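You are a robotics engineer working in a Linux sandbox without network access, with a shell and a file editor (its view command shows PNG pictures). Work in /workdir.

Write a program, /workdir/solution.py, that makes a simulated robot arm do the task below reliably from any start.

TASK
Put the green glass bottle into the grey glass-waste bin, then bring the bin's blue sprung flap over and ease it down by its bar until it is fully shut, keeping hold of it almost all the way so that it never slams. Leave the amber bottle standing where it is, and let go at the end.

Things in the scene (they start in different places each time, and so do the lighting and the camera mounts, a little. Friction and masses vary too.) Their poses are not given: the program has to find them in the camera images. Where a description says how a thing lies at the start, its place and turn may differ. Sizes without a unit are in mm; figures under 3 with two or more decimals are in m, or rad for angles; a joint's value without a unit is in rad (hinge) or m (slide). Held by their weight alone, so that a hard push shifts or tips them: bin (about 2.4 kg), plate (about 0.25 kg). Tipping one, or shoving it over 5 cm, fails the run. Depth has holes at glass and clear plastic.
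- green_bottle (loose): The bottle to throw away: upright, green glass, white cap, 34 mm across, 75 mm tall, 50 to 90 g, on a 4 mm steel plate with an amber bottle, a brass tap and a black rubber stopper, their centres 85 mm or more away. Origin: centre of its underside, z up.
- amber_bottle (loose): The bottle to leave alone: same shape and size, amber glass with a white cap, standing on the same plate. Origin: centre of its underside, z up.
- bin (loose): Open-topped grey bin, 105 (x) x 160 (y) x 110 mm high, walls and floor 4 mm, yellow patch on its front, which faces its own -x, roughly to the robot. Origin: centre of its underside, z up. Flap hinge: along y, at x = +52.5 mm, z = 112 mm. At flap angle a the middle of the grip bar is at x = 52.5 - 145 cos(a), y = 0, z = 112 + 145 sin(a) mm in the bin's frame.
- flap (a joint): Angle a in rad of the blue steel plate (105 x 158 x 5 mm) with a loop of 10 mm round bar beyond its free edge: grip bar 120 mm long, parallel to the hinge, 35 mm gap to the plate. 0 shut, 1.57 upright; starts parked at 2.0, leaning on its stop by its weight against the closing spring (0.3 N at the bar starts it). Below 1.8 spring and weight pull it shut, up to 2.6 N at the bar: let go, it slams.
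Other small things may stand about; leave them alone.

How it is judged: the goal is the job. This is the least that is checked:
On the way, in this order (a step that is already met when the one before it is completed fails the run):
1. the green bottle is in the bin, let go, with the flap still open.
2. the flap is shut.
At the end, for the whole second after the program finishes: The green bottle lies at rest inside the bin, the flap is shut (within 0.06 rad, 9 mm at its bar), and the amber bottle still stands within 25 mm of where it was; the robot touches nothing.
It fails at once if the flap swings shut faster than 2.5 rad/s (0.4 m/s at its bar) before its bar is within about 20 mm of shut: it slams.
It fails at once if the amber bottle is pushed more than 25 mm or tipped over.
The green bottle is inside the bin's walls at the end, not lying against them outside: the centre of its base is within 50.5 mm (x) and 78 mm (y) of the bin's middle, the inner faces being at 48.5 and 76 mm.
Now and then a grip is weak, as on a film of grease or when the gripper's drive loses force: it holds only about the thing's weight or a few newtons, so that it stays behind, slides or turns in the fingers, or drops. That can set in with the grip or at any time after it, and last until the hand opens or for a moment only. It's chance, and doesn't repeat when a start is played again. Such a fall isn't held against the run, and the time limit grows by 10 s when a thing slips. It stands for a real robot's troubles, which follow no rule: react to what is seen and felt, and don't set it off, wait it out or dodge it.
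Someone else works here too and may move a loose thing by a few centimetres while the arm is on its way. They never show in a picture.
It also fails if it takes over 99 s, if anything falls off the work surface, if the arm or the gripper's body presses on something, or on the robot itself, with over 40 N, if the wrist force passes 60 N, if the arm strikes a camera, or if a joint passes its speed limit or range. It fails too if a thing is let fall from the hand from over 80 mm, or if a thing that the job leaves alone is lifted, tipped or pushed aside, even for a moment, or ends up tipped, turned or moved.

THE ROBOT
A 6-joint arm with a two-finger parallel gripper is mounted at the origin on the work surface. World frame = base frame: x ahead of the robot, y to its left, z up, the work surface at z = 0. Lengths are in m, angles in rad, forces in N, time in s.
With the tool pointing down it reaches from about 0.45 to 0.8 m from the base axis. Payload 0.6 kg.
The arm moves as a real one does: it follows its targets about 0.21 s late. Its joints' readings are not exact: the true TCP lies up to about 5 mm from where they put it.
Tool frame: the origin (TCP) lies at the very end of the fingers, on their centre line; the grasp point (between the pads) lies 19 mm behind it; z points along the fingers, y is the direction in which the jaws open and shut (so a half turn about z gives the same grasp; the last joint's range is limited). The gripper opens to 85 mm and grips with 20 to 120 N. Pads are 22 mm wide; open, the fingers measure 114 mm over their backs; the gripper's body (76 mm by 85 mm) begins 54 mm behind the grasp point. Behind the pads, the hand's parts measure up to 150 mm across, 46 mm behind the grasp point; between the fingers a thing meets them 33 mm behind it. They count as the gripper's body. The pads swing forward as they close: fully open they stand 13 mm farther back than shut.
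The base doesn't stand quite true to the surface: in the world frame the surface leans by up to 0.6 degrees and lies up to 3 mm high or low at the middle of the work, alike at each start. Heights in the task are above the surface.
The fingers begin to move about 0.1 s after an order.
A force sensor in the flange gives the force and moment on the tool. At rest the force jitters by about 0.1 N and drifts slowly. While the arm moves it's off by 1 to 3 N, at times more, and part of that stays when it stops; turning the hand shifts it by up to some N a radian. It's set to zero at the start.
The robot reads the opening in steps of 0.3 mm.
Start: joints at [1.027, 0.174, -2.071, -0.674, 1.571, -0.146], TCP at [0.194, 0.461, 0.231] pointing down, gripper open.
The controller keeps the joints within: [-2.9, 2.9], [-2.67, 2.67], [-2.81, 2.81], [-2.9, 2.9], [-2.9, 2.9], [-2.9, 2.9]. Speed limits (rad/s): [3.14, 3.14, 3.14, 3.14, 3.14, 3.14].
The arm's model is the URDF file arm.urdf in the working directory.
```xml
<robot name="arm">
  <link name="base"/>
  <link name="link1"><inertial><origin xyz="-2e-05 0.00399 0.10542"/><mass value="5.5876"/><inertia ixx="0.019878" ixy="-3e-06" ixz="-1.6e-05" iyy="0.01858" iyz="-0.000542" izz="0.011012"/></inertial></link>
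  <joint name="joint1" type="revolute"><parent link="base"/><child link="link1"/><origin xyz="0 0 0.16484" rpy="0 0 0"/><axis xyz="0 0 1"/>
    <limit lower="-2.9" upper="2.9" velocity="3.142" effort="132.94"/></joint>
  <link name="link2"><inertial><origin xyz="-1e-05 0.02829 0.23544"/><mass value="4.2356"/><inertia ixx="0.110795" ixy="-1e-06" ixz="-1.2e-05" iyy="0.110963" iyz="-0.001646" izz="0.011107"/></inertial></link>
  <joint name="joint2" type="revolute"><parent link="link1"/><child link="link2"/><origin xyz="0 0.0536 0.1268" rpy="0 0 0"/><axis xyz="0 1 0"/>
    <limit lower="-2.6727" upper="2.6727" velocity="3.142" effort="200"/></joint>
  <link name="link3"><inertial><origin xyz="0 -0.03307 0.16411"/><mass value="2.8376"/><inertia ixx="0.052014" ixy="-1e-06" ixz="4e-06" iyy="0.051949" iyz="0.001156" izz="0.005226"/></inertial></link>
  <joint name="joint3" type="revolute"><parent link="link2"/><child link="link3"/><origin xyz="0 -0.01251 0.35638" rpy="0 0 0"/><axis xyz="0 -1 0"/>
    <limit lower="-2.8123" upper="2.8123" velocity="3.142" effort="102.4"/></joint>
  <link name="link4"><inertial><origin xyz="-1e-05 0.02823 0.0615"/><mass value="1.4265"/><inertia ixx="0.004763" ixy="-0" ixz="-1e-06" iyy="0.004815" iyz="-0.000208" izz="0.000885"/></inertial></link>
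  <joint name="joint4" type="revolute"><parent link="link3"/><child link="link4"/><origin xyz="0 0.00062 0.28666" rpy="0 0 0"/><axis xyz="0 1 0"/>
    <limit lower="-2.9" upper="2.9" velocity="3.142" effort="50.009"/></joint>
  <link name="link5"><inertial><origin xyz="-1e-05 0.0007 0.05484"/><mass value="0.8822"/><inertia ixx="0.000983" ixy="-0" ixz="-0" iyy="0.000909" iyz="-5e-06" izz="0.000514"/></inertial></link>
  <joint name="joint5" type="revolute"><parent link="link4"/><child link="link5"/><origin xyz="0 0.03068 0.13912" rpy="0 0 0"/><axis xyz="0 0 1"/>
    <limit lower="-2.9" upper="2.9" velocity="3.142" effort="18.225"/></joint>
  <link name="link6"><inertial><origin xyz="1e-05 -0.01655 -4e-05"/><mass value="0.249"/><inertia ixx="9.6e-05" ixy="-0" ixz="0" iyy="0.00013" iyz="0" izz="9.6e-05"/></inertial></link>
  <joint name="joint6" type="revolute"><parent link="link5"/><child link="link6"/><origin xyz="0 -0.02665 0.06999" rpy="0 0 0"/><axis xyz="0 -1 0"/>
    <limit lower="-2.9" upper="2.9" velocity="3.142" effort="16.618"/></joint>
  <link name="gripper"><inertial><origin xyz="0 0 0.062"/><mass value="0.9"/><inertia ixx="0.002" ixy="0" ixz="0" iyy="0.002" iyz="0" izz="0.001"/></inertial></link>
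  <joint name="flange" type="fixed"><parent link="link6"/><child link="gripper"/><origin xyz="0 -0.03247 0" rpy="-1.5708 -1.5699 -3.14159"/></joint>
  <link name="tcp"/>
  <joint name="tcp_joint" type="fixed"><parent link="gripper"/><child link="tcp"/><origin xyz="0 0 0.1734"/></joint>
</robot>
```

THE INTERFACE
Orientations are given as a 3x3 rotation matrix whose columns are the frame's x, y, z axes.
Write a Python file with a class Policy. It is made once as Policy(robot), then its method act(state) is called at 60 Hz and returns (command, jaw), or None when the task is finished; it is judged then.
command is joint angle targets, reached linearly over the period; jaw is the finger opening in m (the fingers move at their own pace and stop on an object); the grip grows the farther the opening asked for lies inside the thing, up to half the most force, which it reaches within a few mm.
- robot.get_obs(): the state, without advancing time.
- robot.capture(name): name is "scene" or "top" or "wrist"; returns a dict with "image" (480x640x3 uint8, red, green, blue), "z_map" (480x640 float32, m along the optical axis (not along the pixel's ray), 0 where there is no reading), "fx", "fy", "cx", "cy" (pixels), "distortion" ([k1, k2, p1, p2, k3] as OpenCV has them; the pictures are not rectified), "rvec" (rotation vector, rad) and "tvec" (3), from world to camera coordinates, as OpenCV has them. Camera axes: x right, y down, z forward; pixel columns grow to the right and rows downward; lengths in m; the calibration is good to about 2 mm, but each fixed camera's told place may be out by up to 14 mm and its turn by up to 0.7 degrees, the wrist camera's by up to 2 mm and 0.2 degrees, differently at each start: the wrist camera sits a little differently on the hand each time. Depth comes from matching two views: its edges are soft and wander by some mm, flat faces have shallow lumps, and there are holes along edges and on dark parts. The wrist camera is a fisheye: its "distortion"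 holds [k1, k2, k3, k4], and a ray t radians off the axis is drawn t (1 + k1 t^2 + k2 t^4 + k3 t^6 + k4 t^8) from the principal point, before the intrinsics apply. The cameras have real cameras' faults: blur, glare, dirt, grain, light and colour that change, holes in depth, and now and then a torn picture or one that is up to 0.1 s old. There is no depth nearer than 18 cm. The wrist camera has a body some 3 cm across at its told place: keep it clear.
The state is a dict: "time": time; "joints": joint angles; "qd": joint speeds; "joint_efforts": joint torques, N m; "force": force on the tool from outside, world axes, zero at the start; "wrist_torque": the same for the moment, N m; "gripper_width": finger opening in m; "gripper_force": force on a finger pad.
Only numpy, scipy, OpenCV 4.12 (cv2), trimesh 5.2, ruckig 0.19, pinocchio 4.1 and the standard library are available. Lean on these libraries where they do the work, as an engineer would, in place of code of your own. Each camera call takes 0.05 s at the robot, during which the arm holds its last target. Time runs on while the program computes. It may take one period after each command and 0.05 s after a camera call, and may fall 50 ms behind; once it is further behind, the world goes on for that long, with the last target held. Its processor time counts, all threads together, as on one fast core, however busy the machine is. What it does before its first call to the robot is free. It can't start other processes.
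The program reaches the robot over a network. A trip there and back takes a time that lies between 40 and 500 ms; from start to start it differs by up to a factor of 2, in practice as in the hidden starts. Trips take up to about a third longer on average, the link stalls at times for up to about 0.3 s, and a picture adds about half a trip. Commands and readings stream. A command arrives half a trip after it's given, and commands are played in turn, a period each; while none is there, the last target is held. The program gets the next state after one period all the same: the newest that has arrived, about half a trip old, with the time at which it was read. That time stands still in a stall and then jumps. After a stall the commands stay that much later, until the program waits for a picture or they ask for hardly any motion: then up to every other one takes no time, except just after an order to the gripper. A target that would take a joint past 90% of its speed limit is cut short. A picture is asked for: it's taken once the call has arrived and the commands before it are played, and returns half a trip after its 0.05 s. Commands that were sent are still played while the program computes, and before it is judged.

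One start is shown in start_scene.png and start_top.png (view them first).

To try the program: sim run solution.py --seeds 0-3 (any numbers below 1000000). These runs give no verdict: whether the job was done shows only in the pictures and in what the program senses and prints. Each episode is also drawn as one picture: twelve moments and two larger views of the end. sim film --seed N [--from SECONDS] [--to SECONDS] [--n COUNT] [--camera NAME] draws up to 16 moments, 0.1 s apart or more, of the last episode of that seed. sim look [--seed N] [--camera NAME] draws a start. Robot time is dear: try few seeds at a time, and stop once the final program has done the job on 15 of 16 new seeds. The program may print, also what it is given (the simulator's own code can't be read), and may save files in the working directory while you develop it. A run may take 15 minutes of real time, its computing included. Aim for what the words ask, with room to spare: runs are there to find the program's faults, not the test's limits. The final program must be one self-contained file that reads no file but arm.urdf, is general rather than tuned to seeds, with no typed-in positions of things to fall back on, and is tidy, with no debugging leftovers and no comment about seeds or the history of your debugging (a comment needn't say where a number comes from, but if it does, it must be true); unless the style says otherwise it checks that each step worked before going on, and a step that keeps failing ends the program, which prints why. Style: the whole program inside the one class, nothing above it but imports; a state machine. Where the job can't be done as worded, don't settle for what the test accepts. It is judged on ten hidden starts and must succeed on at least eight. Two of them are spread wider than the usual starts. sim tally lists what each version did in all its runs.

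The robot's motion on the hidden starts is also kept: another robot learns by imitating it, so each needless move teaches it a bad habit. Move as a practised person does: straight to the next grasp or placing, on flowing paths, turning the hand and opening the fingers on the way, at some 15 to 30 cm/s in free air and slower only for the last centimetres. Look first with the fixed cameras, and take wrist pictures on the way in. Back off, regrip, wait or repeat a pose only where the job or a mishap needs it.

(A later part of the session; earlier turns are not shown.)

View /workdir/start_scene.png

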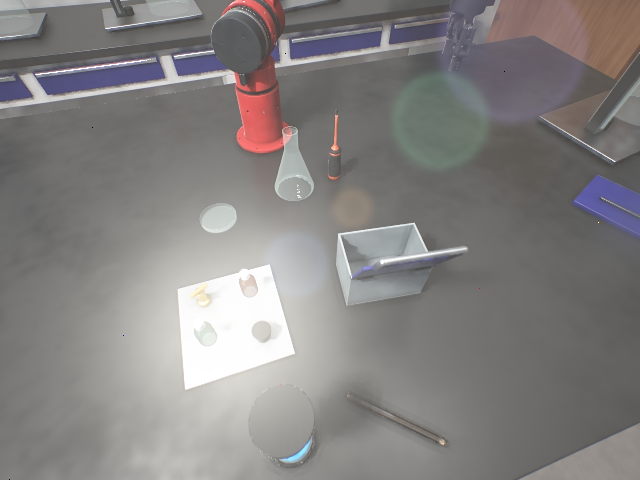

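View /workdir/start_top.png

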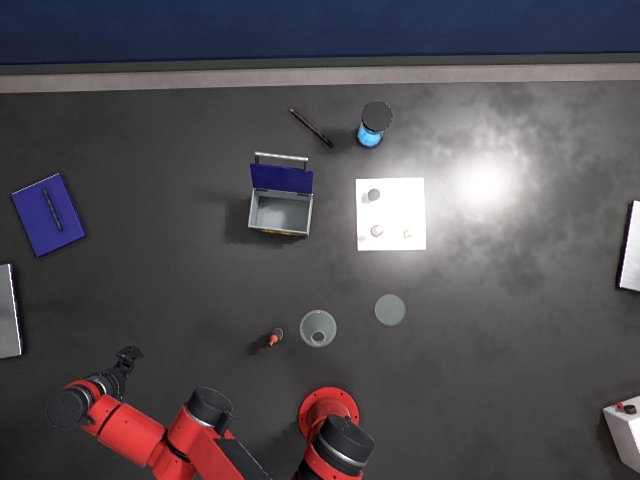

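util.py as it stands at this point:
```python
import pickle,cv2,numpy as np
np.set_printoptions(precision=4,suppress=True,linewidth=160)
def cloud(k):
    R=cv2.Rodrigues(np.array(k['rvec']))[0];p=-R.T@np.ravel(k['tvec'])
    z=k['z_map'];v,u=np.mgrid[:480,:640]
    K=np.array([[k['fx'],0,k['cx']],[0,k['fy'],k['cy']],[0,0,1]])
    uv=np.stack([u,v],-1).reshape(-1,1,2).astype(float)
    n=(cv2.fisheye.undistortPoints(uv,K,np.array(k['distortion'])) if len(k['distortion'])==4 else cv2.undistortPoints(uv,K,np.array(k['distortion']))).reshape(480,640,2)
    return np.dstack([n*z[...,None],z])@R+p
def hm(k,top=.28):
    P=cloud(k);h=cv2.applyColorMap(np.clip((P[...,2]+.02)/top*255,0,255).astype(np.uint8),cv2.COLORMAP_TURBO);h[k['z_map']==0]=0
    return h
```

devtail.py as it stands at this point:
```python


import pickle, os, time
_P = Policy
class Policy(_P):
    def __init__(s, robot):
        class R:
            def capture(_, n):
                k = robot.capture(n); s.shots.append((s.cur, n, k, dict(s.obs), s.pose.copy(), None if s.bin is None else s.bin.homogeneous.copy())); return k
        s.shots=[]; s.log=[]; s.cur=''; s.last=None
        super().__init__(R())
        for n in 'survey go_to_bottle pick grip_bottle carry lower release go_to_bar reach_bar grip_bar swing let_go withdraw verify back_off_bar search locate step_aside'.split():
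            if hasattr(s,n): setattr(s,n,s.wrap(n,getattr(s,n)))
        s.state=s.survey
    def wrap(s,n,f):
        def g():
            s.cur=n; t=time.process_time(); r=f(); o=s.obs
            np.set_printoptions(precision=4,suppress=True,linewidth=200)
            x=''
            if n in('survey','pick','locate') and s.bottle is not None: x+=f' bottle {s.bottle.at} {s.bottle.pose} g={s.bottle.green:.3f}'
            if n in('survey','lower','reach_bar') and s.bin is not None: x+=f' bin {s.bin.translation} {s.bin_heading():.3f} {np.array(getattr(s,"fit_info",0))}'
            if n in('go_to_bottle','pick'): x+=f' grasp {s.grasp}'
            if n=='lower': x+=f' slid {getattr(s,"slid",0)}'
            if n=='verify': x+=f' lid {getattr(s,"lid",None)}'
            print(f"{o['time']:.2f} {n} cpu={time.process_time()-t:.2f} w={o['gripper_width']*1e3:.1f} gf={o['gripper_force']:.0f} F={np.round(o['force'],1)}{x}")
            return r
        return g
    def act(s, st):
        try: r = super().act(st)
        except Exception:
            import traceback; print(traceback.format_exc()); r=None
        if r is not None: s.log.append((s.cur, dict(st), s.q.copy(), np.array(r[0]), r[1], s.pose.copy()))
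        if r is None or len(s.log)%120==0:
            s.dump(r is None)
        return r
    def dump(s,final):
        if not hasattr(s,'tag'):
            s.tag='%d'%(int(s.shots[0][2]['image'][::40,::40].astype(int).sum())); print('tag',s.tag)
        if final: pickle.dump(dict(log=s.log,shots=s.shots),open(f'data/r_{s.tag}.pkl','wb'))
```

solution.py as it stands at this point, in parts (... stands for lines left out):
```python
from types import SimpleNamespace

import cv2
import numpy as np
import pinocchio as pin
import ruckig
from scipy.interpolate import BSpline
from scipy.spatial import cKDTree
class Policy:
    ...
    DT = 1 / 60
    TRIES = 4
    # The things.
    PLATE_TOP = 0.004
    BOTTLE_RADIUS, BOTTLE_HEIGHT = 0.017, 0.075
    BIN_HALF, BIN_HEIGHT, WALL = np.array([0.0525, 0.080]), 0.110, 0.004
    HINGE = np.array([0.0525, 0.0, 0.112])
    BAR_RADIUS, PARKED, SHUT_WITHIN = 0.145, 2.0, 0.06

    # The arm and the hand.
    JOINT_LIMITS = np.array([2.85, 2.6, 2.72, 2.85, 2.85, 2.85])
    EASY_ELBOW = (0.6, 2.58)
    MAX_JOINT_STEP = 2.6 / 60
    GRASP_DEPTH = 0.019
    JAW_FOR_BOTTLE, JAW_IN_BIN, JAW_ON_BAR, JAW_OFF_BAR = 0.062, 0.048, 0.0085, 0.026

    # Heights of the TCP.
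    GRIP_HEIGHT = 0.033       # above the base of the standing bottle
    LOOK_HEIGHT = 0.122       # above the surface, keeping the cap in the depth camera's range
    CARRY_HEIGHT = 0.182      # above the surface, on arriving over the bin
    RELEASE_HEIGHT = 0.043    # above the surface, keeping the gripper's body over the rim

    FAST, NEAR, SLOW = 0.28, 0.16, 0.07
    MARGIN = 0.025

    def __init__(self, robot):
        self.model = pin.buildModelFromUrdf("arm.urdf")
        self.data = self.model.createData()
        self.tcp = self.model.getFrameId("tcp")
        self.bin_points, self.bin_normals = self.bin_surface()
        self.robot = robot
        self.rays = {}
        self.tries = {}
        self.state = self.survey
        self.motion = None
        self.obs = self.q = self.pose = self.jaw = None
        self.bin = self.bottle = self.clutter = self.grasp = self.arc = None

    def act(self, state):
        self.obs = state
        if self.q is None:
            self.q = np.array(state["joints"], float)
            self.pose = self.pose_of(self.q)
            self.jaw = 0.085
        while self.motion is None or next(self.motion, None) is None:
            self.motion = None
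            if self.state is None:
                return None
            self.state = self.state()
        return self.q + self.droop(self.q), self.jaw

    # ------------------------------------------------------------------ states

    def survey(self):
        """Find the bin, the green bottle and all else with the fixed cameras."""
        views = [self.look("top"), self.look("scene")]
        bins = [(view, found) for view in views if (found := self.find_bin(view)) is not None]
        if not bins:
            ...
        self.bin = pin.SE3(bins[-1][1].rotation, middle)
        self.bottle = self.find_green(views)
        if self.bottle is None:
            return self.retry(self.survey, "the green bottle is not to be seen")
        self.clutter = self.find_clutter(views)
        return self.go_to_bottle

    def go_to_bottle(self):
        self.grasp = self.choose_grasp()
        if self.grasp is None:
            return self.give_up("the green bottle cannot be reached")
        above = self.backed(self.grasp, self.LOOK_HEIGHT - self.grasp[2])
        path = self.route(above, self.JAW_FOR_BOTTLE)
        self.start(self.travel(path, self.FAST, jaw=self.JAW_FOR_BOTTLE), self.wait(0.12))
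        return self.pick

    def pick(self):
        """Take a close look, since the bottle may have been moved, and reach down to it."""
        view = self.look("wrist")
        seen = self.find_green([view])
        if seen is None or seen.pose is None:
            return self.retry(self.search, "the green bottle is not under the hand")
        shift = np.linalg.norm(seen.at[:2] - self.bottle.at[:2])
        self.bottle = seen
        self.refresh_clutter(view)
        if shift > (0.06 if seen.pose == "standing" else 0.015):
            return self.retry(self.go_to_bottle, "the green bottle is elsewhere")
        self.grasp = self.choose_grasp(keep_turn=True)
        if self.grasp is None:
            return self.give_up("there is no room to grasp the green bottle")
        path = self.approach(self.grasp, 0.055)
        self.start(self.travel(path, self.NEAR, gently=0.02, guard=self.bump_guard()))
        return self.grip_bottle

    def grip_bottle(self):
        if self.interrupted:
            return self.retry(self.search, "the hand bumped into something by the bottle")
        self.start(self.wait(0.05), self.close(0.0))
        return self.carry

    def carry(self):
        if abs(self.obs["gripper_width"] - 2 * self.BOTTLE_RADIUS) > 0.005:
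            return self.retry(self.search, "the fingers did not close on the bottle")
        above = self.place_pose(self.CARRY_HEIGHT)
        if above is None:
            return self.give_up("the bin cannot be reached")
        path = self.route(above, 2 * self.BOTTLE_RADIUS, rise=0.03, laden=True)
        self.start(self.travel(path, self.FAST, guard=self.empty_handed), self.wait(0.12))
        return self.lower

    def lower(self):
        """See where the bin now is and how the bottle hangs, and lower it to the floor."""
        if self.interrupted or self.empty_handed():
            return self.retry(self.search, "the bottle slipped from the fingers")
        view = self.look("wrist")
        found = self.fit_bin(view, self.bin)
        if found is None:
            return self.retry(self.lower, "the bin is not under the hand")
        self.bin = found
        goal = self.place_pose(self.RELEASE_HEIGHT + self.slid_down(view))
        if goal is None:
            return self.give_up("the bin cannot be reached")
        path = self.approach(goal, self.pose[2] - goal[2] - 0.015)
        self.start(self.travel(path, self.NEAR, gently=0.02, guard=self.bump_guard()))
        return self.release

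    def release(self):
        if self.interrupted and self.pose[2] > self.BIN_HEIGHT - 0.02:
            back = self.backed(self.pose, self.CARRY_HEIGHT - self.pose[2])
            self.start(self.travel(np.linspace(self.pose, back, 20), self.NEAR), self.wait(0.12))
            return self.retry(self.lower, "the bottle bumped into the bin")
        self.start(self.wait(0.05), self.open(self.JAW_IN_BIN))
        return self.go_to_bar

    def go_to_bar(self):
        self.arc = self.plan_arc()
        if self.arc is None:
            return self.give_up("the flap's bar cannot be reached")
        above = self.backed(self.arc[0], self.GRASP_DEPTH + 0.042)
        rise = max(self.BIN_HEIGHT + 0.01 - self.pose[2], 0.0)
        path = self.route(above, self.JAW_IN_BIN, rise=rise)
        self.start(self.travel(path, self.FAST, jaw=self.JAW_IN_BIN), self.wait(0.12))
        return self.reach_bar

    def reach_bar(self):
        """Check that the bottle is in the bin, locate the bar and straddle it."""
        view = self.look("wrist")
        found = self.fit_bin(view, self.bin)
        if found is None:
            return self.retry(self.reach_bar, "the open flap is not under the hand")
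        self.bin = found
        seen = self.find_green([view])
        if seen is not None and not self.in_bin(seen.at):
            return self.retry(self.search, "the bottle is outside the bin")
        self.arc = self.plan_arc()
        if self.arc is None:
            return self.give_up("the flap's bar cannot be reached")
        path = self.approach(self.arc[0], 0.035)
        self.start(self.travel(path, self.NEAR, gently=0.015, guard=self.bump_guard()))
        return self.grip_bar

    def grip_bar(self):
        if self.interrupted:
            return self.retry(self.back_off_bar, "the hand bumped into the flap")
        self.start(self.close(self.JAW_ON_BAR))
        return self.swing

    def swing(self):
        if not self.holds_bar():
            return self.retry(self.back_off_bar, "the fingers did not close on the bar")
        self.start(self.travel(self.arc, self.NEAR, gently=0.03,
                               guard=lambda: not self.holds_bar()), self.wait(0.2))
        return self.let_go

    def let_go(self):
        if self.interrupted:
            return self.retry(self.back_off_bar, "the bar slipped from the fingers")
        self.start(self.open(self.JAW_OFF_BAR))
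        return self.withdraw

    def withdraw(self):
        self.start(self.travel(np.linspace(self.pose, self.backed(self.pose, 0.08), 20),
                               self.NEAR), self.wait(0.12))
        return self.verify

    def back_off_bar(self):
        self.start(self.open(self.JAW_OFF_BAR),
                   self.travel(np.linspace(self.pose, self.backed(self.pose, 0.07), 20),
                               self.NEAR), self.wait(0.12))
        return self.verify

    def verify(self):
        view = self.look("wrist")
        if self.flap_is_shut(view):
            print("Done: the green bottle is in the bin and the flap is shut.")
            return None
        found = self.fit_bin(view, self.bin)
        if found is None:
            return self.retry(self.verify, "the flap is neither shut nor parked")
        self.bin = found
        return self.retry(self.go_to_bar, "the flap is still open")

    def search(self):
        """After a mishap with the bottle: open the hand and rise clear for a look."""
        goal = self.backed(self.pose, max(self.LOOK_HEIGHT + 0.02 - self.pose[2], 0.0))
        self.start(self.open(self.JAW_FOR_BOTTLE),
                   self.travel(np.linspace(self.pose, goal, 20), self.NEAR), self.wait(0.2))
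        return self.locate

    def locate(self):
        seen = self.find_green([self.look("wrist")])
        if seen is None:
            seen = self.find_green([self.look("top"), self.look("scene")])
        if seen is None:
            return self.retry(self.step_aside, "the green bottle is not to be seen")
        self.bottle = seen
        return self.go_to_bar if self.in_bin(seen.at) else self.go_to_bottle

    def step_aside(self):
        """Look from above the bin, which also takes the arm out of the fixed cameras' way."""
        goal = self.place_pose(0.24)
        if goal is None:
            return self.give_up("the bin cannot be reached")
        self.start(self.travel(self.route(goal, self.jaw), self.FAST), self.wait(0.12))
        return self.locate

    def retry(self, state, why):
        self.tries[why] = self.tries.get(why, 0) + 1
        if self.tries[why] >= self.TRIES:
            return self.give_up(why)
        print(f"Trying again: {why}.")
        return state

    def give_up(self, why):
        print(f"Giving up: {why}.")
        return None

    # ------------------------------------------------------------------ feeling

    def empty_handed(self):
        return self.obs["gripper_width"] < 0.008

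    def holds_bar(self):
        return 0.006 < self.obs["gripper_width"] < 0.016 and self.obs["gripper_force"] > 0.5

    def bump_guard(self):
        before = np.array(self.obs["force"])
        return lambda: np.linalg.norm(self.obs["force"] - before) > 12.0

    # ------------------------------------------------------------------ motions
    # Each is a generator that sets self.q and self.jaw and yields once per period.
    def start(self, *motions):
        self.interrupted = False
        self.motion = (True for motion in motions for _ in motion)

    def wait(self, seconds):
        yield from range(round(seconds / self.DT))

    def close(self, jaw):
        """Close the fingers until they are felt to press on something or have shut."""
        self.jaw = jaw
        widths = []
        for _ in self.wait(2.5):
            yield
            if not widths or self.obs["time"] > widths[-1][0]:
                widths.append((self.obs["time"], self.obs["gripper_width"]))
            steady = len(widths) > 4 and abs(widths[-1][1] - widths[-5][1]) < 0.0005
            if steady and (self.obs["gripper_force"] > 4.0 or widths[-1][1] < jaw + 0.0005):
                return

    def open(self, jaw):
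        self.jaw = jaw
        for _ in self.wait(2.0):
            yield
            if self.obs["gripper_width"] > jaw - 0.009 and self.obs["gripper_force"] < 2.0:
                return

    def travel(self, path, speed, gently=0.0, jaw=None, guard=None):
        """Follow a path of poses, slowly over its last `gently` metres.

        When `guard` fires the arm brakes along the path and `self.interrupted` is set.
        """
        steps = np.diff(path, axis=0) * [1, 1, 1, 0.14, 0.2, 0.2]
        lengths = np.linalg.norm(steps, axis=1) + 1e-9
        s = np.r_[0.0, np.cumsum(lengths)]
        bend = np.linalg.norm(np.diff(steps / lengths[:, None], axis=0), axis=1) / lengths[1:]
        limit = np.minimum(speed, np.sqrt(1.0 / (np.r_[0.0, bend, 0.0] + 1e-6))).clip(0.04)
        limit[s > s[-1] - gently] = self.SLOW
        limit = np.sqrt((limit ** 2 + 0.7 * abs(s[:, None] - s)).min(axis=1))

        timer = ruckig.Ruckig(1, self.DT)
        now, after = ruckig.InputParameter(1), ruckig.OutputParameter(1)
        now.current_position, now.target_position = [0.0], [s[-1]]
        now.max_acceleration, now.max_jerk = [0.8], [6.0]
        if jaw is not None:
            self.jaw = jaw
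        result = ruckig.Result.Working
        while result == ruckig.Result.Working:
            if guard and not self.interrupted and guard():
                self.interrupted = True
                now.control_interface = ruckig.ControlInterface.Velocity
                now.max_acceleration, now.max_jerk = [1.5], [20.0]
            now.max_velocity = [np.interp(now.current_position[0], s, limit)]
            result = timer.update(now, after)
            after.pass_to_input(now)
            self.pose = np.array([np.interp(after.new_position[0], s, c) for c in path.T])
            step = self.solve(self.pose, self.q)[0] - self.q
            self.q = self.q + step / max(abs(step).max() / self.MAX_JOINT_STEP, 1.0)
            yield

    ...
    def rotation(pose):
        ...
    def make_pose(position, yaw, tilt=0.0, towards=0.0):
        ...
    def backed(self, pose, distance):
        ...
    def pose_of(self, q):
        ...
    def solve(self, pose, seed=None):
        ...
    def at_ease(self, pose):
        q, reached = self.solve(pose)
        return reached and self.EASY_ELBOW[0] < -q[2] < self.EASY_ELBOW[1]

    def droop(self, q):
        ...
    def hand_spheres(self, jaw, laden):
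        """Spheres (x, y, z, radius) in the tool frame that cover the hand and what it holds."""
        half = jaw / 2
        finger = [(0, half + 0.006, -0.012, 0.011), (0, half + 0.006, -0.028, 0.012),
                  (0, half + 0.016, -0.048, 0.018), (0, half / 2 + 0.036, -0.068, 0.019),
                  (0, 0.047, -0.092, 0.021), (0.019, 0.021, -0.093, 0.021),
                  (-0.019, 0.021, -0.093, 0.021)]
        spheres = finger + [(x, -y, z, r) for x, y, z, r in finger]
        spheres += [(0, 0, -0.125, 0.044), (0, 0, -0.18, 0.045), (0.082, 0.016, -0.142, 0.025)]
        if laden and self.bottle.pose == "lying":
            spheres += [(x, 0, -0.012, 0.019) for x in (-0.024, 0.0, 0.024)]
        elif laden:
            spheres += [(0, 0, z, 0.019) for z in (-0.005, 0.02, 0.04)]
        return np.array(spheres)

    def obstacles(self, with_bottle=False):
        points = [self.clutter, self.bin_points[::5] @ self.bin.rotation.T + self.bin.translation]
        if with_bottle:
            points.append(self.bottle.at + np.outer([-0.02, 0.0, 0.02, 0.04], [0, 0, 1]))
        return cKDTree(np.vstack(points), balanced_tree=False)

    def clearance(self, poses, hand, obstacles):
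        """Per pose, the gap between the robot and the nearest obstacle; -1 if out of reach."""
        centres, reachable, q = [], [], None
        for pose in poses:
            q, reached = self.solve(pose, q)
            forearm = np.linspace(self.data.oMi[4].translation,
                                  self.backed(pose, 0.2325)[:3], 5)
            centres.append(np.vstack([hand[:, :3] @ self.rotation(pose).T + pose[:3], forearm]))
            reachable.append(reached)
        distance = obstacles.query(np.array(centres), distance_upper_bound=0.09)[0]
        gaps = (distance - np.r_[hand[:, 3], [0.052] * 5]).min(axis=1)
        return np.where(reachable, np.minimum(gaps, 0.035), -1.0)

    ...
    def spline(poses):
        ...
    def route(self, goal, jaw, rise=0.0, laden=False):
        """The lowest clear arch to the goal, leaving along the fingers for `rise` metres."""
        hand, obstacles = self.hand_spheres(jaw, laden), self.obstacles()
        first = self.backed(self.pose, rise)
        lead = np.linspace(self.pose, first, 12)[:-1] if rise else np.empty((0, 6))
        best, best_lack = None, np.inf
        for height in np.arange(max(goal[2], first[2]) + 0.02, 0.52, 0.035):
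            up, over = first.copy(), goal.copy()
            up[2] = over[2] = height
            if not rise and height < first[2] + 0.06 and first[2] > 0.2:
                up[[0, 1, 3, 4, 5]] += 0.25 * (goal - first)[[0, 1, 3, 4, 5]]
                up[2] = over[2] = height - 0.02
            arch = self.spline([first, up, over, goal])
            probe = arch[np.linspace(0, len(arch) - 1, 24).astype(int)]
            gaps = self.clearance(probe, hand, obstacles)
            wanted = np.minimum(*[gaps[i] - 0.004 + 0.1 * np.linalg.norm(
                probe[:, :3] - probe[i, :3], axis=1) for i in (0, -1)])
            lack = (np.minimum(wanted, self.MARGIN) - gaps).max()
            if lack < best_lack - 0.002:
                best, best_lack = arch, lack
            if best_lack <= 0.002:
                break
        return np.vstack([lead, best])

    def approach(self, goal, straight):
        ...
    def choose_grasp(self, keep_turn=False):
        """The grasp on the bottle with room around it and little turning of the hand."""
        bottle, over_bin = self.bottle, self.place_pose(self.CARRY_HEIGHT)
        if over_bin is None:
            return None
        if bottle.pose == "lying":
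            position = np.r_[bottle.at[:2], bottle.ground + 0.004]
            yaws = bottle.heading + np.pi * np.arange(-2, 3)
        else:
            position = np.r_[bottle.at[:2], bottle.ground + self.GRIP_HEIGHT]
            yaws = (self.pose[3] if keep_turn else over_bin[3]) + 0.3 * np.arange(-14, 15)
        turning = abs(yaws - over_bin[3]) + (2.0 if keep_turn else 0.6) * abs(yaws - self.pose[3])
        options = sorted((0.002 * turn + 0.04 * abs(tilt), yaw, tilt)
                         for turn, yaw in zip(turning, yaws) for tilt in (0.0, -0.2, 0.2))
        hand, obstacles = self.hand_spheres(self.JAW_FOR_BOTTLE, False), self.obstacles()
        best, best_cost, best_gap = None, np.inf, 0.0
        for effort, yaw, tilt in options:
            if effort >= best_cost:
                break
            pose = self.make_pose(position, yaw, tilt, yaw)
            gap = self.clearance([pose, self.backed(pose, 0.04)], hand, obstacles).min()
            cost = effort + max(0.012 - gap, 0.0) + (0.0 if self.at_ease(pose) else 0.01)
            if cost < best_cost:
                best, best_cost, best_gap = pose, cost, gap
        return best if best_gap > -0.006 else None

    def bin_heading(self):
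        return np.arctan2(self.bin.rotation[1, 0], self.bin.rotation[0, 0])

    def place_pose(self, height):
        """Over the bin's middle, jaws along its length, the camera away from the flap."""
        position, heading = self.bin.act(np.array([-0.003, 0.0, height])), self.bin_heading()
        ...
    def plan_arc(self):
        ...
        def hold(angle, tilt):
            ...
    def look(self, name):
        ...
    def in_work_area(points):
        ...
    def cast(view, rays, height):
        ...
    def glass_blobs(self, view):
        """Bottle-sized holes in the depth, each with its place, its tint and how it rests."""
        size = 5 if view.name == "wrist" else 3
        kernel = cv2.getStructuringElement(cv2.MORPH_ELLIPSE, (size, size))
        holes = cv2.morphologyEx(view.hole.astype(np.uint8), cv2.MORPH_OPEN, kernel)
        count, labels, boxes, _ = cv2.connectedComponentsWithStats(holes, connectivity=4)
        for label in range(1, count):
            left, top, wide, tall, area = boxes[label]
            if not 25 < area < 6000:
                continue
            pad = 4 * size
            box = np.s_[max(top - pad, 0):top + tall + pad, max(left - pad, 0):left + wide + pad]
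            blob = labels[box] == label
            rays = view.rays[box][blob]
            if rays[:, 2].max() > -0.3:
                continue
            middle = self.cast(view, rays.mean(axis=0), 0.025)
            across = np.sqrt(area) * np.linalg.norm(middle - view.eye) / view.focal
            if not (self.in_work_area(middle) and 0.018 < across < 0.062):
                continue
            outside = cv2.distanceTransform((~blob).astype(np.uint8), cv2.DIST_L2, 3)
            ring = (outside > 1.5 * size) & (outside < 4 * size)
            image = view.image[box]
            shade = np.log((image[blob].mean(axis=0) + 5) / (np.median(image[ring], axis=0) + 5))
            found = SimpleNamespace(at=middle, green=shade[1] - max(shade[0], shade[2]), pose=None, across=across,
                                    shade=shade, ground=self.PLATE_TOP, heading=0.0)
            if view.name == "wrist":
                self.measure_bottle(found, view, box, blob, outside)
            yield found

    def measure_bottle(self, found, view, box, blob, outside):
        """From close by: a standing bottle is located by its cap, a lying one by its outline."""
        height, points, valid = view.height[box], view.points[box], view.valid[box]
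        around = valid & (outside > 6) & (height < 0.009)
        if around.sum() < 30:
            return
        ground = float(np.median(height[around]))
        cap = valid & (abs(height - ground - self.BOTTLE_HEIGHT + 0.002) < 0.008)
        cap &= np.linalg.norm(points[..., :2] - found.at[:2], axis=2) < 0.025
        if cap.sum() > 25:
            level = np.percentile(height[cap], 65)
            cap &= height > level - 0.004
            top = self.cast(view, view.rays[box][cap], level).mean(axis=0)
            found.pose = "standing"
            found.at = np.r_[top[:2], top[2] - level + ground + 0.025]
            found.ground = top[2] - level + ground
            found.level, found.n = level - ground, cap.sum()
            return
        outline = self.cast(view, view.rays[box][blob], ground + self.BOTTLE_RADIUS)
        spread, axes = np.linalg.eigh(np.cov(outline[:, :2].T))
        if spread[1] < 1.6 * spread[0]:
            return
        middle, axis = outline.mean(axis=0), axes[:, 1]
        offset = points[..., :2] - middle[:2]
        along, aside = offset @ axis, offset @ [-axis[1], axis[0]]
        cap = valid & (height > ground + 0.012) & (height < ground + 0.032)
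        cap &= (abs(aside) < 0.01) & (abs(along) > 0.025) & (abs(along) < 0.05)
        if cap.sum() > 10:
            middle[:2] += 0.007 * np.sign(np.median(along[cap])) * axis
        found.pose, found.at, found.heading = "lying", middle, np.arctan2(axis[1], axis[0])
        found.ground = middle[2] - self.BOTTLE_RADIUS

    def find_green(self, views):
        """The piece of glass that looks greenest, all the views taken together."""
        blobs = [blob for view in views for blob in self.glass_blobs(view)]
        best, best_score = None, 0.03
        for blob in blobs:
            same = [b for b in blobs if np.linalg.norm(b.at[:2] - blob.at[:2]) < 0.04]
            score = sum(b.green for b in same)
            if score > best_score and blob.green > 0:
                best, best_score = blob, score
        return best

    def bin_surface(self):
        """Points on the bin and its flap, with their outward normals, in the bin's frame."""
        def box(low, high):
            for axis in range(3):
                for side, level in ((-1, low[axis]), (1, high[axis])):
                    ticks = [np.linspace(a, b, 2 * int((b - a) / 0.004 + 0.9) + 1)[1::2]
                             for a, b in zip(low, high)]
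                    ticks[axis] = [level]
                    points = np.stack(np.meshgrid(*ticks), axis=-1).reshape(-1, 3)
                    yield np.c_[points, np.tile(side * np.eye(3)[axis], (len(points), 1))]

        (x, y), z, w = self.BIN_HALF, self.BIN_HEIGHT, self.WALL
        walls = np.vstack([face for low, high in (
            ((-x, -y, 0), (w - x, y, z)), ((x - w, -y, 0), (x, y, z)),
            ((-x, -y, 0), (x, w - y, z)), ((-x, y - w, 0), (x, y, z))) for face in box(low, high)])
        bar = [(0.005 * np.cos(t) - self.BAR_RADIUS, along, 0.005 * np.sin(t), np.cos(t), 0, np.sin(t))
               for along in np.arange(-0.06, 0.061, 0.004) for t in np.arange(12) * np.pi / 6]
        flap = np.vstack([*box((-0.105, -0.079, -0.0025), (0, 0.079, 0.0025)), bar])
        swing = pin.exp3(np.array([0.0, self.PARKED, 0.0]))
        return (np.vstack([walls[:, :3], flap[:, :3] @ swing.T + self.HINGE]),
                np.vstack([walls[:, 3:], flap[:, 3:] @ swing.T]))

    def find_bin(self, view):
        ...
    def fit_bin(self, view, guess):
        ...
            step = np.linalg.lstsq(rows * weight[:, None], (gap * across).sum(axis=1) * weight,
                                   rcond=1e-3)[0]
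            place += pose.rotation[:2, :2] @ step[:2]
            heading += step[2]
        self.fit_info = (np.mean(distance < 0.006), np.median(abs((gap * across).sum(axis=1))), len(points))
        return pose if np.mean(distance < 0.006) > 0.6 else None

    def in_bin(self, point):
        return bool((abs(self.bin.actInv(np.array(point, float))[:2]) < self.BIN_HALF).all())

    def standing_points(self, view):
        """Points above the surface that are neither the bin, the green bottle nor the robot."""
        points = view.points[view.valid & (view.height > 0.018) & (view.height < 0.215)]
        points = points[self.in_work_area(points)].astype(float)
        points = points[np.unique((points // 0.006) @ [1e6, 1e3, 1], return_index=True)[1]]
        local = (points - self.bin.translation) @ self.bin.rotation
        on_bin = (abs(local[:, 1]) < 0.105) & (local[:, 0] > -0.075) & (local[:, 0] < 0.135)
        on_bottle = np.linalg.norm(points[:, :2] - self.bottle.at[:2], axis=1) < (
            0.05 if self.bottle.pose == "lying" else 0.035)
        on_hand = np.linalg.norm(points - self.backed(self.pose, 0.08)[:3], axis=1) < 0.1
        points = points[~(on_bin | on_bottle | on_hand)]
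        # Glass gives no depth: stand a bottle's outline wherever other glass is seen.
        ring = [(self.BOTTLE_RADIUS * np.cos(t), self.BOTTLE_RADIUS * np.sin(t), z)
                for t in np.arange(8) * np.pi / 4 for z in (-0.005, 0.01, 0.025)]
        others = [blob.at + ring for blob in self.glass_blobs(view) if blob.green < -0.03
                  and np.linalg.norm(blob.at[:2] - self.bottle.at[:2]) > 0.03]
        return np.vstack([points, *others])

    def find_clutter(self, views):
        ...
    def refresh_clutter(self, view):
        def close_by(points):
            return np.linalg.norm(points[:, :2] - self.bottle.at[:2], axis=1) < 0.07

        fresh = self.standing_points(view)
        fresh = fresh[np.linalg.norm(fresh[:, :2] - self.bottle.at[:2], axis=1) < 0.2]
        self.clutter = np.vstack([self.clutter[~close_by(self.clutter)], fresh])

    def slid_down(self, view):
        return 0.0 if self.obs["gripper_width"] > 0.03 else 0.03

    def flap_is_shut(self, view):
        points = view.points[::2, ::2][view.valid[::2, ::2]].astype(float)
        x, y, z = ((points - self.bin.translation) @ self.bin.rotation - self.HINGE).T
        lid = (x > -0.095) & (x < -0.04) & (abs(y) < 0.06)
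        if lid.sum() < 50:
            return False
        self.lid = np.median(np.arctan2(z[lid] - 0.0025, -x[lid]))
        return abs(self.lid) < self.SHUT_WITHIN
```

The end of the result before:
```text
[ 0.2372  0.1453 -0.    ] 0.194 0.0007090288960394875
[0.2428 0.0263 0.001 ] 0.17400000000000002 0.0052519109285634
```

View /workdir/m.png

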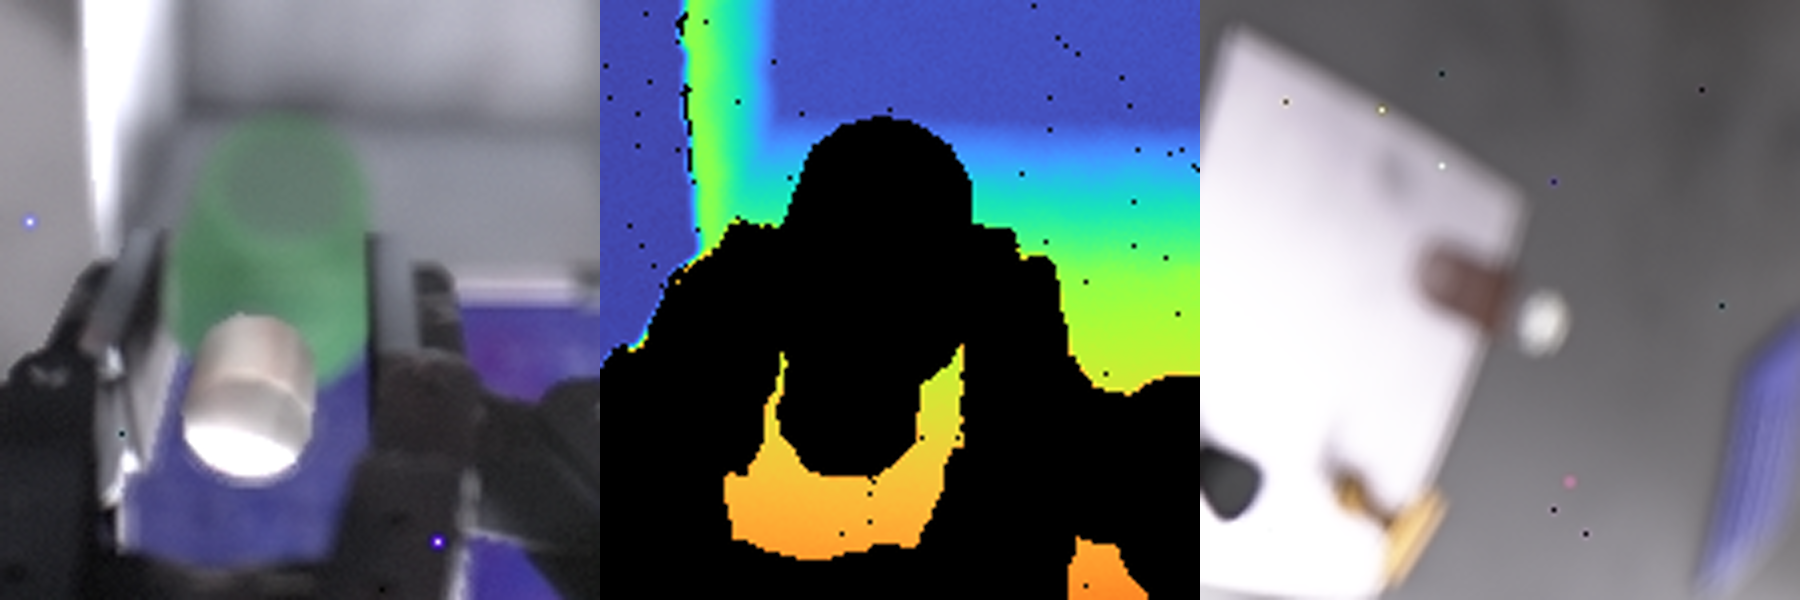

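```bash
cd /workdir; python - <<'E'
s=open('solution.py').read()
def rep(a,b):
    global s
    assert s.count(a)==1,(s.count(a),a)
    s=s.replace(a,b)
def between(a,b,new):
    global s
    i=s.index(a);j=s.index(b,i) if b else len(s)
    s=s[:i]+new+s[j:]
between("    # The arm and the hand.","    def act(",'''    # The arm and the hand.
    JOINT_LIMITS = np.array([2.85, 2.6, 2.72, 2.85, 2.85, 2.85])
    EASY_ELBOW = (0.6, 2.58)
    EASY_FOREARM = 0.255      # height that keeps it over clutter too thin or clear to be seen
    MAX_JOINT_STEP = 2.6 / 60
    GRASP_DEPTH = 0.019
    CAMERA = np.array([0.082, 0.016, -0.142])     # the wrist camera in the tool frame
    JAW_WIDE, JAW_NARROW, JAW_OFF_BAR = 0.062, 0.048, 0.026
    JAW_ON_BOTTLE, JAW_ON_BAR = 0.032, 0.0083     # light grips: the bar must turn in the pads

    # Heights of the TCP.
    GRIP_HEIGHT = 0.033       # above the base of the standing bottle
    LOOK_HEIGHT = 0.122       # above the surface, keeping the cap in the depth camera's range
    CARRY_HEIGHT = 0.182      # above the surface, on arriving over the bin
    RELEASE_HEIGHT = 0.043    # above the surface, keeping the gripper's body over the rim

    FAST, NEAR, SLOW = 0.28, 0.16, 0.07           # m/s
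    SETTLE = 0.12             # s for the lagging arm to come to rest before a picture
    MARGIN = 0.025

    def __init__(self, robot):
        self.model = pin.buildModelFromUrdf("arm.urdf")
        self.data = self.model.createData()
        self.tcp = self.model.getFrameId("tcp")
        self.bin_points, self.bin_normals = self.bin_surface()
        self.robot = robot
        self.rays = {}
        self.tries = {}
        self.state = self.survey
        self.motion = None
        self.interrupted = False
        self.obs = self.q = self.pose = self.jaw = None
        self.bin = self.bottle = self.clutter = self.grasp = self.arc = None
        self.bin_doubt = 0.03     # how far the bin may be from self.bin until seen close by

''')
rep("self.jaw = 0.085",'self.jaw = min(state["gripper_width"], 0.085)')
rep("self.q + self.droop(self.q)","self.q")
between("    def droop","    # ---------","")
between("    def go_to_bottle","    def step_aside",'''    def go_to_bottle(self):
        self.grasp = self.choose_grasp()
        if self.grasp is None:
            return self.give_up("there is no room to grasp the green bottle")
        above = self.backed(self.grasp, self.LOOK_HEIGHT - self.grasp[2])
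        self.jaw = self.JAW_WIDE
        self.start(self.travel(self.route(above), self.FAST), self.wait(self.SETTLE))
        return self.inspect

    def inspect(self):
        """Take a close look at the bottle, since it may have been moved."""
        view = self.look("wrist")
        seen = self.find_green([view])
        if seen is None or seen.pose is None:
            return self.retry(self.locate, "the green bottle is not under the hand")
        shift = np.linalg.norm(seen.at[:2] - self.bottle.at[:2])
        self.bottle = seen
        self.refresh_clutter(view)
        if not self.under_hand(seen.at):
            return self.retry(self.go_to_bottle, "the green bottle is elsewhere")
        if seen.pose == "lying" and shift > 0.01:
            return self.retry(self.inspect, "the green bottle is rolling")
        return self.reach_bottle

    def reach_bottle(self):
        self.grasp = self.choose_grasp(keep_turn=True)
        if self.grasp is None:
            return self.give_up("there is no room to grasp the green bottle")
        self.jaw = self.JAW_WIDE
        path = self.approach(self.grasp, 0.055)
        self.start(self.travel(path, self.NEAR, gently=0.02, guard=self.bump_guard()))
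        return self.grip_bottle

    def grip_bottle(self):
        if self.interrupted:
            return self.retry(self.search, "the hand bumped into something by the bottle")
        self.start(self.close(self.JAW_ON_BOTTLE))
        return self.lift

    def lift(self):
        if not self.holding() or self.obs["gripper_width"] > 2 * self.BOTTLE_RADIUS + 0.004:
            return self.retry(self.search, "the fingers did not close on the bottle")
        if self.weak_grip():
            self.start(self.open(self.JAW_NARROW))
            return self.retry(self.grip_bottle, "the grip on the bottle is weak")
        return self.carry

    def carry(self):
        above = self.place_pose(self.CARRY_HEIGHT)
        if above is None:
            return self.give_up("the bin cannot be reached")
        path = self.route(above, rise=0.03 if self.pose[2] < self.LOOK_HEIGHT else 0.0, laden=True)
        self.start(self.travel(path, self.FAST, guard=self.loss_guard()), self.wait(self.SETTLE))
        return self.lower

    def lower(self):
        """See where the bin now is and how the bottle hangs, and lower it to the floor."""
        if not self.holding():
            return self.retry(self.search, "the bottle slipped from the fingers")
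        if self.interrupted:
            return self.retry(self.carry, "the grip on the bottle faltered")
        view = self.look("wrist")
        if not self.update_bin(view):
            return self.retry(self.lower, "the bin is not under the hand")
        goal = self.place_pose(self.RELEASE_HEIGHT + self.slid_down(view))
        if goal is None:
            return self.give_up("the bin cannot be reached")
        path = self.approach(goal, self.CARRY_HEIGHT - 0.018 - goal[2])
        bumped, lost = self.bump_guard(), self.loss_guard()
        self.start(self.travel(path, self.NEAR, gently=0.02, guard=lambda: bumped() or lost()))
        return self.release

    def release(self):
        if not self.holding():
            return self.retry(self.search, "the bottle slipped from the fingers")
        if self.interrupted and self.pose_of(np.array(self.obs["joints"]))[2] > 0.085:
            self.start(self.draw_back(self.CARRY_HEIGHT - self.pose[2]))
            return self.retry(self.lower, "the bottle did not go down into the bin")
        self.start(self.open(self.JAW_NARROW))
        return self.go_to_bar

    def go_to_bar(self):
        self.arc = self.plan_arc()
        if self.arc is None:
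            return self.give_up("the flap's bar cannot be reached")
        above = self.backed(self.arc[0], self.GRASP_DEPTH + 0.042)
        self.jaw = self.JAW_NARROW
        path = self.route(above, rise=max(self.BIN_HEIGHT + 0.01 - self.pose[2], 0.0))
        self.start(self.travel(path, self.FAST), self.wait(self.SETTLE))
        return self.reach_bar

    def reach_bar(self):
        """Check that the bottle is not outside the bin, locate the bar and straddle it."""
        view = self.look("wrist")
        if not self.update_bin(view):
            return self.retry(self.reach_bar, "the open flap is not under the hand")
        seen = self.find_green([view])
        if seen is not None and seen.pose and seen.green > 0.05 and not self.in_bin(seen.at):
            self.bottle = seen
            return self.retry(self.go_to_bottle, "the bottle is outside the bin")
        self.arc = self.plan_arc()
        if self.arc is None:
            return self.give_up("the flap's bar cannot be reached")
        path = self.approach(self.arc[0], 0.035)
        self.start(self.travel(path, self.NEAR, gently=0.015, guard=self.bump_guard()))
        return self.grip_bar

    def grip_bar(self):
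        if self.interrupted:
            return self.retry(self.withdraw, "the hand bumped into the flap")
        self.start(self.close(self.JAW_ON_BAR))
        return self.check_bar

    def check_bar(self):
        if not self.holding() or self.obs["gripper_width"] > 0.016:
            self.start(self.open(self.JAW_OFF_BAR))
            return self.retry(self.withdraw, "the fingers did not close on the bar")
        if self.weak_grip():
            self.start(self.open(self.JAW_OFF_BAR))
            return self.retry(self.grip_bar, "the grip on the bar is weak")
        return self.swing

    def swing(self):
        done = np.linalg.norm(self.arc - self.pose, axis=1).argmin()
        path = self.arc[min(done, len(self.arc) - 3):]
        self.start(self.travel(path, self.NEAR, gently=0.04, guard=self.loss_guard()),
                   self.wait(0.15))
        return self.let_go

    def let_go(self):
        if self.interrupted and self.holding():
            return self.retry(self.swing, "the grip on the bar faltered")
        if self.interrupted:
            print("The bar slipped from the fingers.")
        self.start(self.open(self.JAW_OFF_BAR))
        return self.withdraw

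    def withdraw(self):
        self.start(self.draw_back(0.07))
        return self.verify

    def verify(self):
        view = self.look("wrist")
        if self.flap_is_shut(view):
            print("Done: the green bottle is in the bin and the flap is shut.")
            return None
        if not self.update_bin(view):
            return self.retry(self.verify, "the flap is neither shut nor parked")
        return self.retry(self.go_to_bar, "the flap is still open")

    def search(self):
        """After a mishap with the bottle: open the hand and rise clear for a look."""
        self.start(self.open(max(self.jaw, self.JAW_NARROW)),
                   self.draw_back(max(self.LOOK_HEIGHT + 0.01 - self.pose[2], 0.0)))
        return self.locate

    def locate(self):
        view = self.look("wrist")
        seen = self.find_green([view])
        if seen is not None and seen.pose == "standing" and self.under_hand(seen.at) \\
                and not self.in_bin(seen.at):
            self.bottle = seen
            self.refresh_clutter(view)
            return self.reach_bottle
        if seen is None:
            seen = self.find_green([self.look("top"), self.look("scene")])
        if seen is None:
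            return self.retry(self.step_aside, "the green bottle is not to be seen")
        self.bottle = seen
        return self.go_to_bar if self.in_bin(seen.at) else self.go_to_bottle

''')
rep("""        self.start(self.travel(self.route(goal, self.jaw), self.FAST), self.wait(0.12))""",
"""        self.jaw = self.JAW_WIDE
        self.start(self.travel(self.route(goal), self.FAST), self.wait(self.SETTLE))""")
between("    def empty_handed","    def bump_guard",'''    def holding(self):
        """Something presses on the pads, or keeps them wider than they were told to be."""
        return self.obs["gripper_force"] > 2.0 or self.obs["gripper_width"] > self.jaw + 0.0008

    def weak_grip(self):
        return self.obs["gripper_force"] < 8.0

    def loss_guard(self):
        felt = deque(maxlen=4)

        def lost():
            felt.append(self.holding())
            return len(felt) == felt.maxlen and not any(felt)
        return lost

''')
rep("from types import","from collections import deque\nfrom types import")
between("    def close(","    def travel",'''    def close(self, jaw):
        """Close the fingers and wait until they are read to have moved and come to rest."""
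        self.jaw = jaw
        before, widths = self.obs["gripper_width"], {}
        for _ in self.wait(2.5):
            yield
            widths[self.obs["time"]] = self.obs["gripper_width"]
            latest = list(widths.values())[-5:]
            if max(latest) < before - 0.004 and np.ptp(latest) < 0.0004:
                return

    def open(self, jaw):
        self.jaw = jaw
        for _ in self.wait(2.0):
            if self.obs["gripper_width"] > jaw - 0.009 and self.obs["gripper_force"] < 2.0:
                return
            yield

    def draw_back(self, distance):
        if distance > 0.002:
            yield from self.travel(np.linspace(self.pose, self.backed(self.pose, distance), 20),
                                   self.NEAR)
        yield from self.wait(self.SETTLE)

''')
rep("gently=0.0, jaw=None, guard","gently=0.0, guard")
rep("""        if jaw is not None:
            self.jaw = jaw
        result""","        result")
rep("""        return reached and self.EASY_ELBOW[0] < -q[2] < self.EASY_ELBOW[1]
""","""        return (reached and self.EASY_ELBOW[0] < -q[2] < self.EASY_ELBOW[1]
                and self.data.oMi[4].translation[2] > self.EASY_FOREARM)
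""")
rep("(0.082, 0.016, -0.142, 0.025)]","(*self.CAMERA, 0.025)]")
between("    def obstacles","    def clearance",'''    def obstacles(self, doubt):
        """The clutter and the bin, the latter also where it would be if `doubt` metres off."""
        shifts = [(0, 0, 0)]
        if doubt:
            shifts += [(doubt, 0, 0), (-doubt, 0, 0), (0, doubt, 0), (0, -doubt, 0)]
        shape = self.bin_points[::7] @ self.bin.rotation.T + self.bin.translation
        return cKDTree(np.vstack([self.clutter] + [shape + shift for shift in shifts]),
                       balanced_tree=False)

''')
between("    def route","            arch = self.spline",'''    def route(self, goal, rise=0.0, laden=False):
        """The lowest clear arch to the goal, leaving along the fingers for `rise` metres."""
        hand, obstacles = self.hand_spheres(self.jaw, laden), self.obstacles(self.bin_doubt)
        first = self.backed(self.pose, rise)
        lead = np.linspace(self.pose, first, 12)[:-1] if rise else np.empty((0, 6))
        lowest = max(goal[2] + 0.02, first[2] + (0.02 if rise else 0.0))
        best, best_lack = None, np.inf
        for height in lowest + 0.035 * np.arange(9):
            up, over = first + (0.0 if rise else 0.25) * (goal - first), goal.copy()
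            up[2] = over[2] = height
''')
between("        hand, obstacles = self.hand_spheres(self.JAW_FOR","    def bin_heading",'''        hand, room = self.hand_spheres(self.JAW_WIDE, False), 0.006 if keep_turn else 0.012
        known, possible = self.obstacles(0.0), self.obstacles(self.bin_doubt)
        best, best_cost, best_gap = None, np.inf, -1.0
        for effort, yaw, tilt in options:
            if effort >= best_cost:
                break
            pose = self.make_pose(position, yaw, tilt, yaw)
            way_in = [pose, self.backed(pose, 0.04)]
            gap = self.clearance(way_in, hand, known).min()
            cost = effort + max(room - gap, 0.0) + (0.0 if self.at_ease(pose) else 0.01)
            if cost < best_cost:
                cost += 0.5 * max(0.004 - self.clearance(way_in, hand, possible).min(), 0.0)
            if cost < best_cost:
                best, best_cost, best_gap = pose, cost, gap
        return best if best_gap > -0.006 else None

''')
rep("""            if view.name == "wrist":
                self.measure_bottle(found, view, box, blob, outside)
""","""            self.measure_bottle(found, view, box, blob, outside)
""")
rep('"""From close by: a standing bottle','"""A standing bottle')
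rep("""        if cap.sum() > 25:""","""        if cap.sum() > (25 if view.name == "wrist" else 5):""")
rep("""        if spread[1] < 1.6 * spread[0]:
            return""","""        width, length = 3.7 * np.sqrt(spread)
        if not (0.024 < width < 0.044 and max(0.044, 1.25 * width) < length < 0.085):
            return""")
between("    def find_green","    def bin_surface",'''    def find_green(self, views):
        """The piece of glass that looks greenest, all the views taken together.

        Where glare bleaches it, a bottle standing where the green one stood still counts.
        """
        blobs = [blob for view in views for blob in self.glass_blobs(view)]
        best, best_rank = None, 0.0
        for blob in blobs:
            score = sum(b.green for b in blobs if np.linalg.norm(b.at[:2] - blob.at[:2]) < 0.04)
            if blob.pose == "standing":
                score += 0.015
                if self.bottle and np.linalg.norm(blob.at[:2] - self.bottle.at[:2]) < 0.045:
                    score += 0.025
            rank = score + {"standing": 0.06, "lying": 0.04, None: 0.0}[blob.pose]
            if score > 0.03 and rank > best_rank:
                best, best_rank = blob, rank
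        return best

''')
rep("    def in_bin(",'''    def update_bin(self, view):
        found = self.fit_bin(view, self.bin)
        if found is not None:
            self.bin, self.bin_doubt = found, 0.0
        return found is not None

    def under_hand(self, point):
        return np.linalg.norm(point[:2] - self.pose[:2]) < 0.065 and self.pose[2] < 0.22

    def in_bin(''')
rep("""        points = view.points[view.valid & (view.height > 0.018) & (view.height < 0.215)]
""","""        solid = view.valid & (view.height > 0.018) & (view.height < 0.215)
        if view.name == "wrist":
            # Depth smears along edges, most of all along the fingers'.
            solid = cv2.erode(solid.astype(np.uint8), np.ones((5, 5), np.uint8)).astype(bool)
        points = view.points[solid]
""")
between("    def slid_down","    def flap_is_shut",'''    def slid_down(self, view):
        """How far the upright bottle has slid in the fingers, from its outline in the depth."""
        if self.bottle.pose == "lying":
            return 0.0
        rays = view.rays[200:400:1, 260:380] @ self.rotation(self.pose)
        slopes = -rays[..., 0] / rays[..., 2]
        reach = self.CAMERA[0] / np.maximum(slopes, 0.1)
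        on_axis = abs(self.CAMERA[1] + reach * rays[..., 1] / rays[..., 2]) < 0.005
        clear = slopes[on_axis & view.valid[200:400, 260:380]]
        if not ((clear < 0.55).any() and (clear > 0.55).any()):
            return 0.0
        foot, cap = clear[clear < 0.55].max(), clear[clear > 0.55].min()
        # The sight lines graze the foot's near edge and the far edge of the 19 mm cap.
        foot_depth = (self.BOTTLE_HEIGHT * cap + self.BOTTLE_RADIUS + 0.0095) / (cap - foot)
        slid = foot_depth + self.CAMERA[2] - self.GRIP_HEIGHT
        self.slid = (slid, foot, cap)
        return float(np.clip(slid - 0.002, 0.0, 0.025))

''')
s=s.replace("[200:400:1,","[200:400,")
open('solution.py','w').write(s)
t=open('devtail.py').read()
t=t.replace("'survey go_to_bottle pick grip_bottle carry","'survey go_to_bottle inspect reach_bottle lift check_bar grip_bottle carry").replace("'survey','pick','locate'","'survey','inspect','locate'").replace("'go_to_bottle','pick'","'go_to_bottle','reach_bottle'")
t=t.replace('slid {getattr(s,"slid",0)}','slid {np.array(getattr(s,"slid",0))}')
open('devtail.py','w').write(t)
E
python - <<'E'
from util import *
from solution import Policy
d=pickle.load(open('data/run3.pkl','rb'))
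class R:
    def capture(s,n): return s.k
r=R();p=Policy(r)
for c,n,k,o,pose,b in d['shots']:
    r.k=k;v=p.look(n);p.pose=pose
    print(c,n)
    for b in p.glass_blobs(v): print('   ',b.at,round(b.across,3),round(b.green,3),b.pose,getattr(b,'level',''),getattr(b,'n',''))
    if c=='pick':p.bottle=p.find_green([v])
    if c=='lower':print(p.slid_down(v),p.slid)
E
```

```text
survey top
    [ 0.8811 -0.2147  0.0153] 0.03 -0.009 lying  
    [ 0.8061 -0.149   0.0243] 0.057 -0.09 None  
    [ 0.7338 -0.1167  0.0246] 0.044 -0.032 None  
    [ 0.7172 -0.0505  0.0239] 0.025 -0.132 None  
    [ 0.7101 -0.1491  0.0253] 0.019 -0.002 None  
    [0.522  0.2343 0.0247] 0.03 -0.082 standing 0.076890826 17
    [0.4919 0.1472 0.0264] 0.028 0.019 standing 0.07558015 18
    [0.1957 0.5134 0.0217] 0.022 -0.008 None  
survey scene
    [0.4948 0.1586 0.0265] 0.04 0.143 standing 0.07330239 32
    [0.522  0.2451 0.0256] 0.042 -0.23 standing 0.07277188 27
    [ 0.5207 -0.1354  0.0264] 0.059 -0.004 standing 0.072459154 16
    [ 0.7731 -0.1875  0.0256] 0.05 -0.001 None  
    [ 0.8422 -0.1386  0.0248] 0.023 -0.079 None  
pick wrist
    [0.489  0.1595 0.0293] 0.032 0.044 standing 0.07527504 261
    [0.5178 0.2466 0.0284] 0.038 -0.093 standing 0.07452161 130
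lower wrist
    [0.1819 0.2076 0.0273] 0.046 -0.349 None  
    [0.5221 0.2512 0.0271] 0.042 -0.118 standing 0.074120216 46
0.021736999008376084 (np.float64(0.023736999008376086), np.float64(0.3800402359813002), np.float64(0.8245557660118468))
reach_bar wrist
    [ 0.7978 -0.1456  0.0166] 0.043 -0.239 lying  
    [ 0.6302 -0.0963  0.0257] 0.029 -0.024 None  
    [ 0.5535 -0.0775  0.0302] 0.032 0.161 standing 0.07469822 74
verify wrist
```

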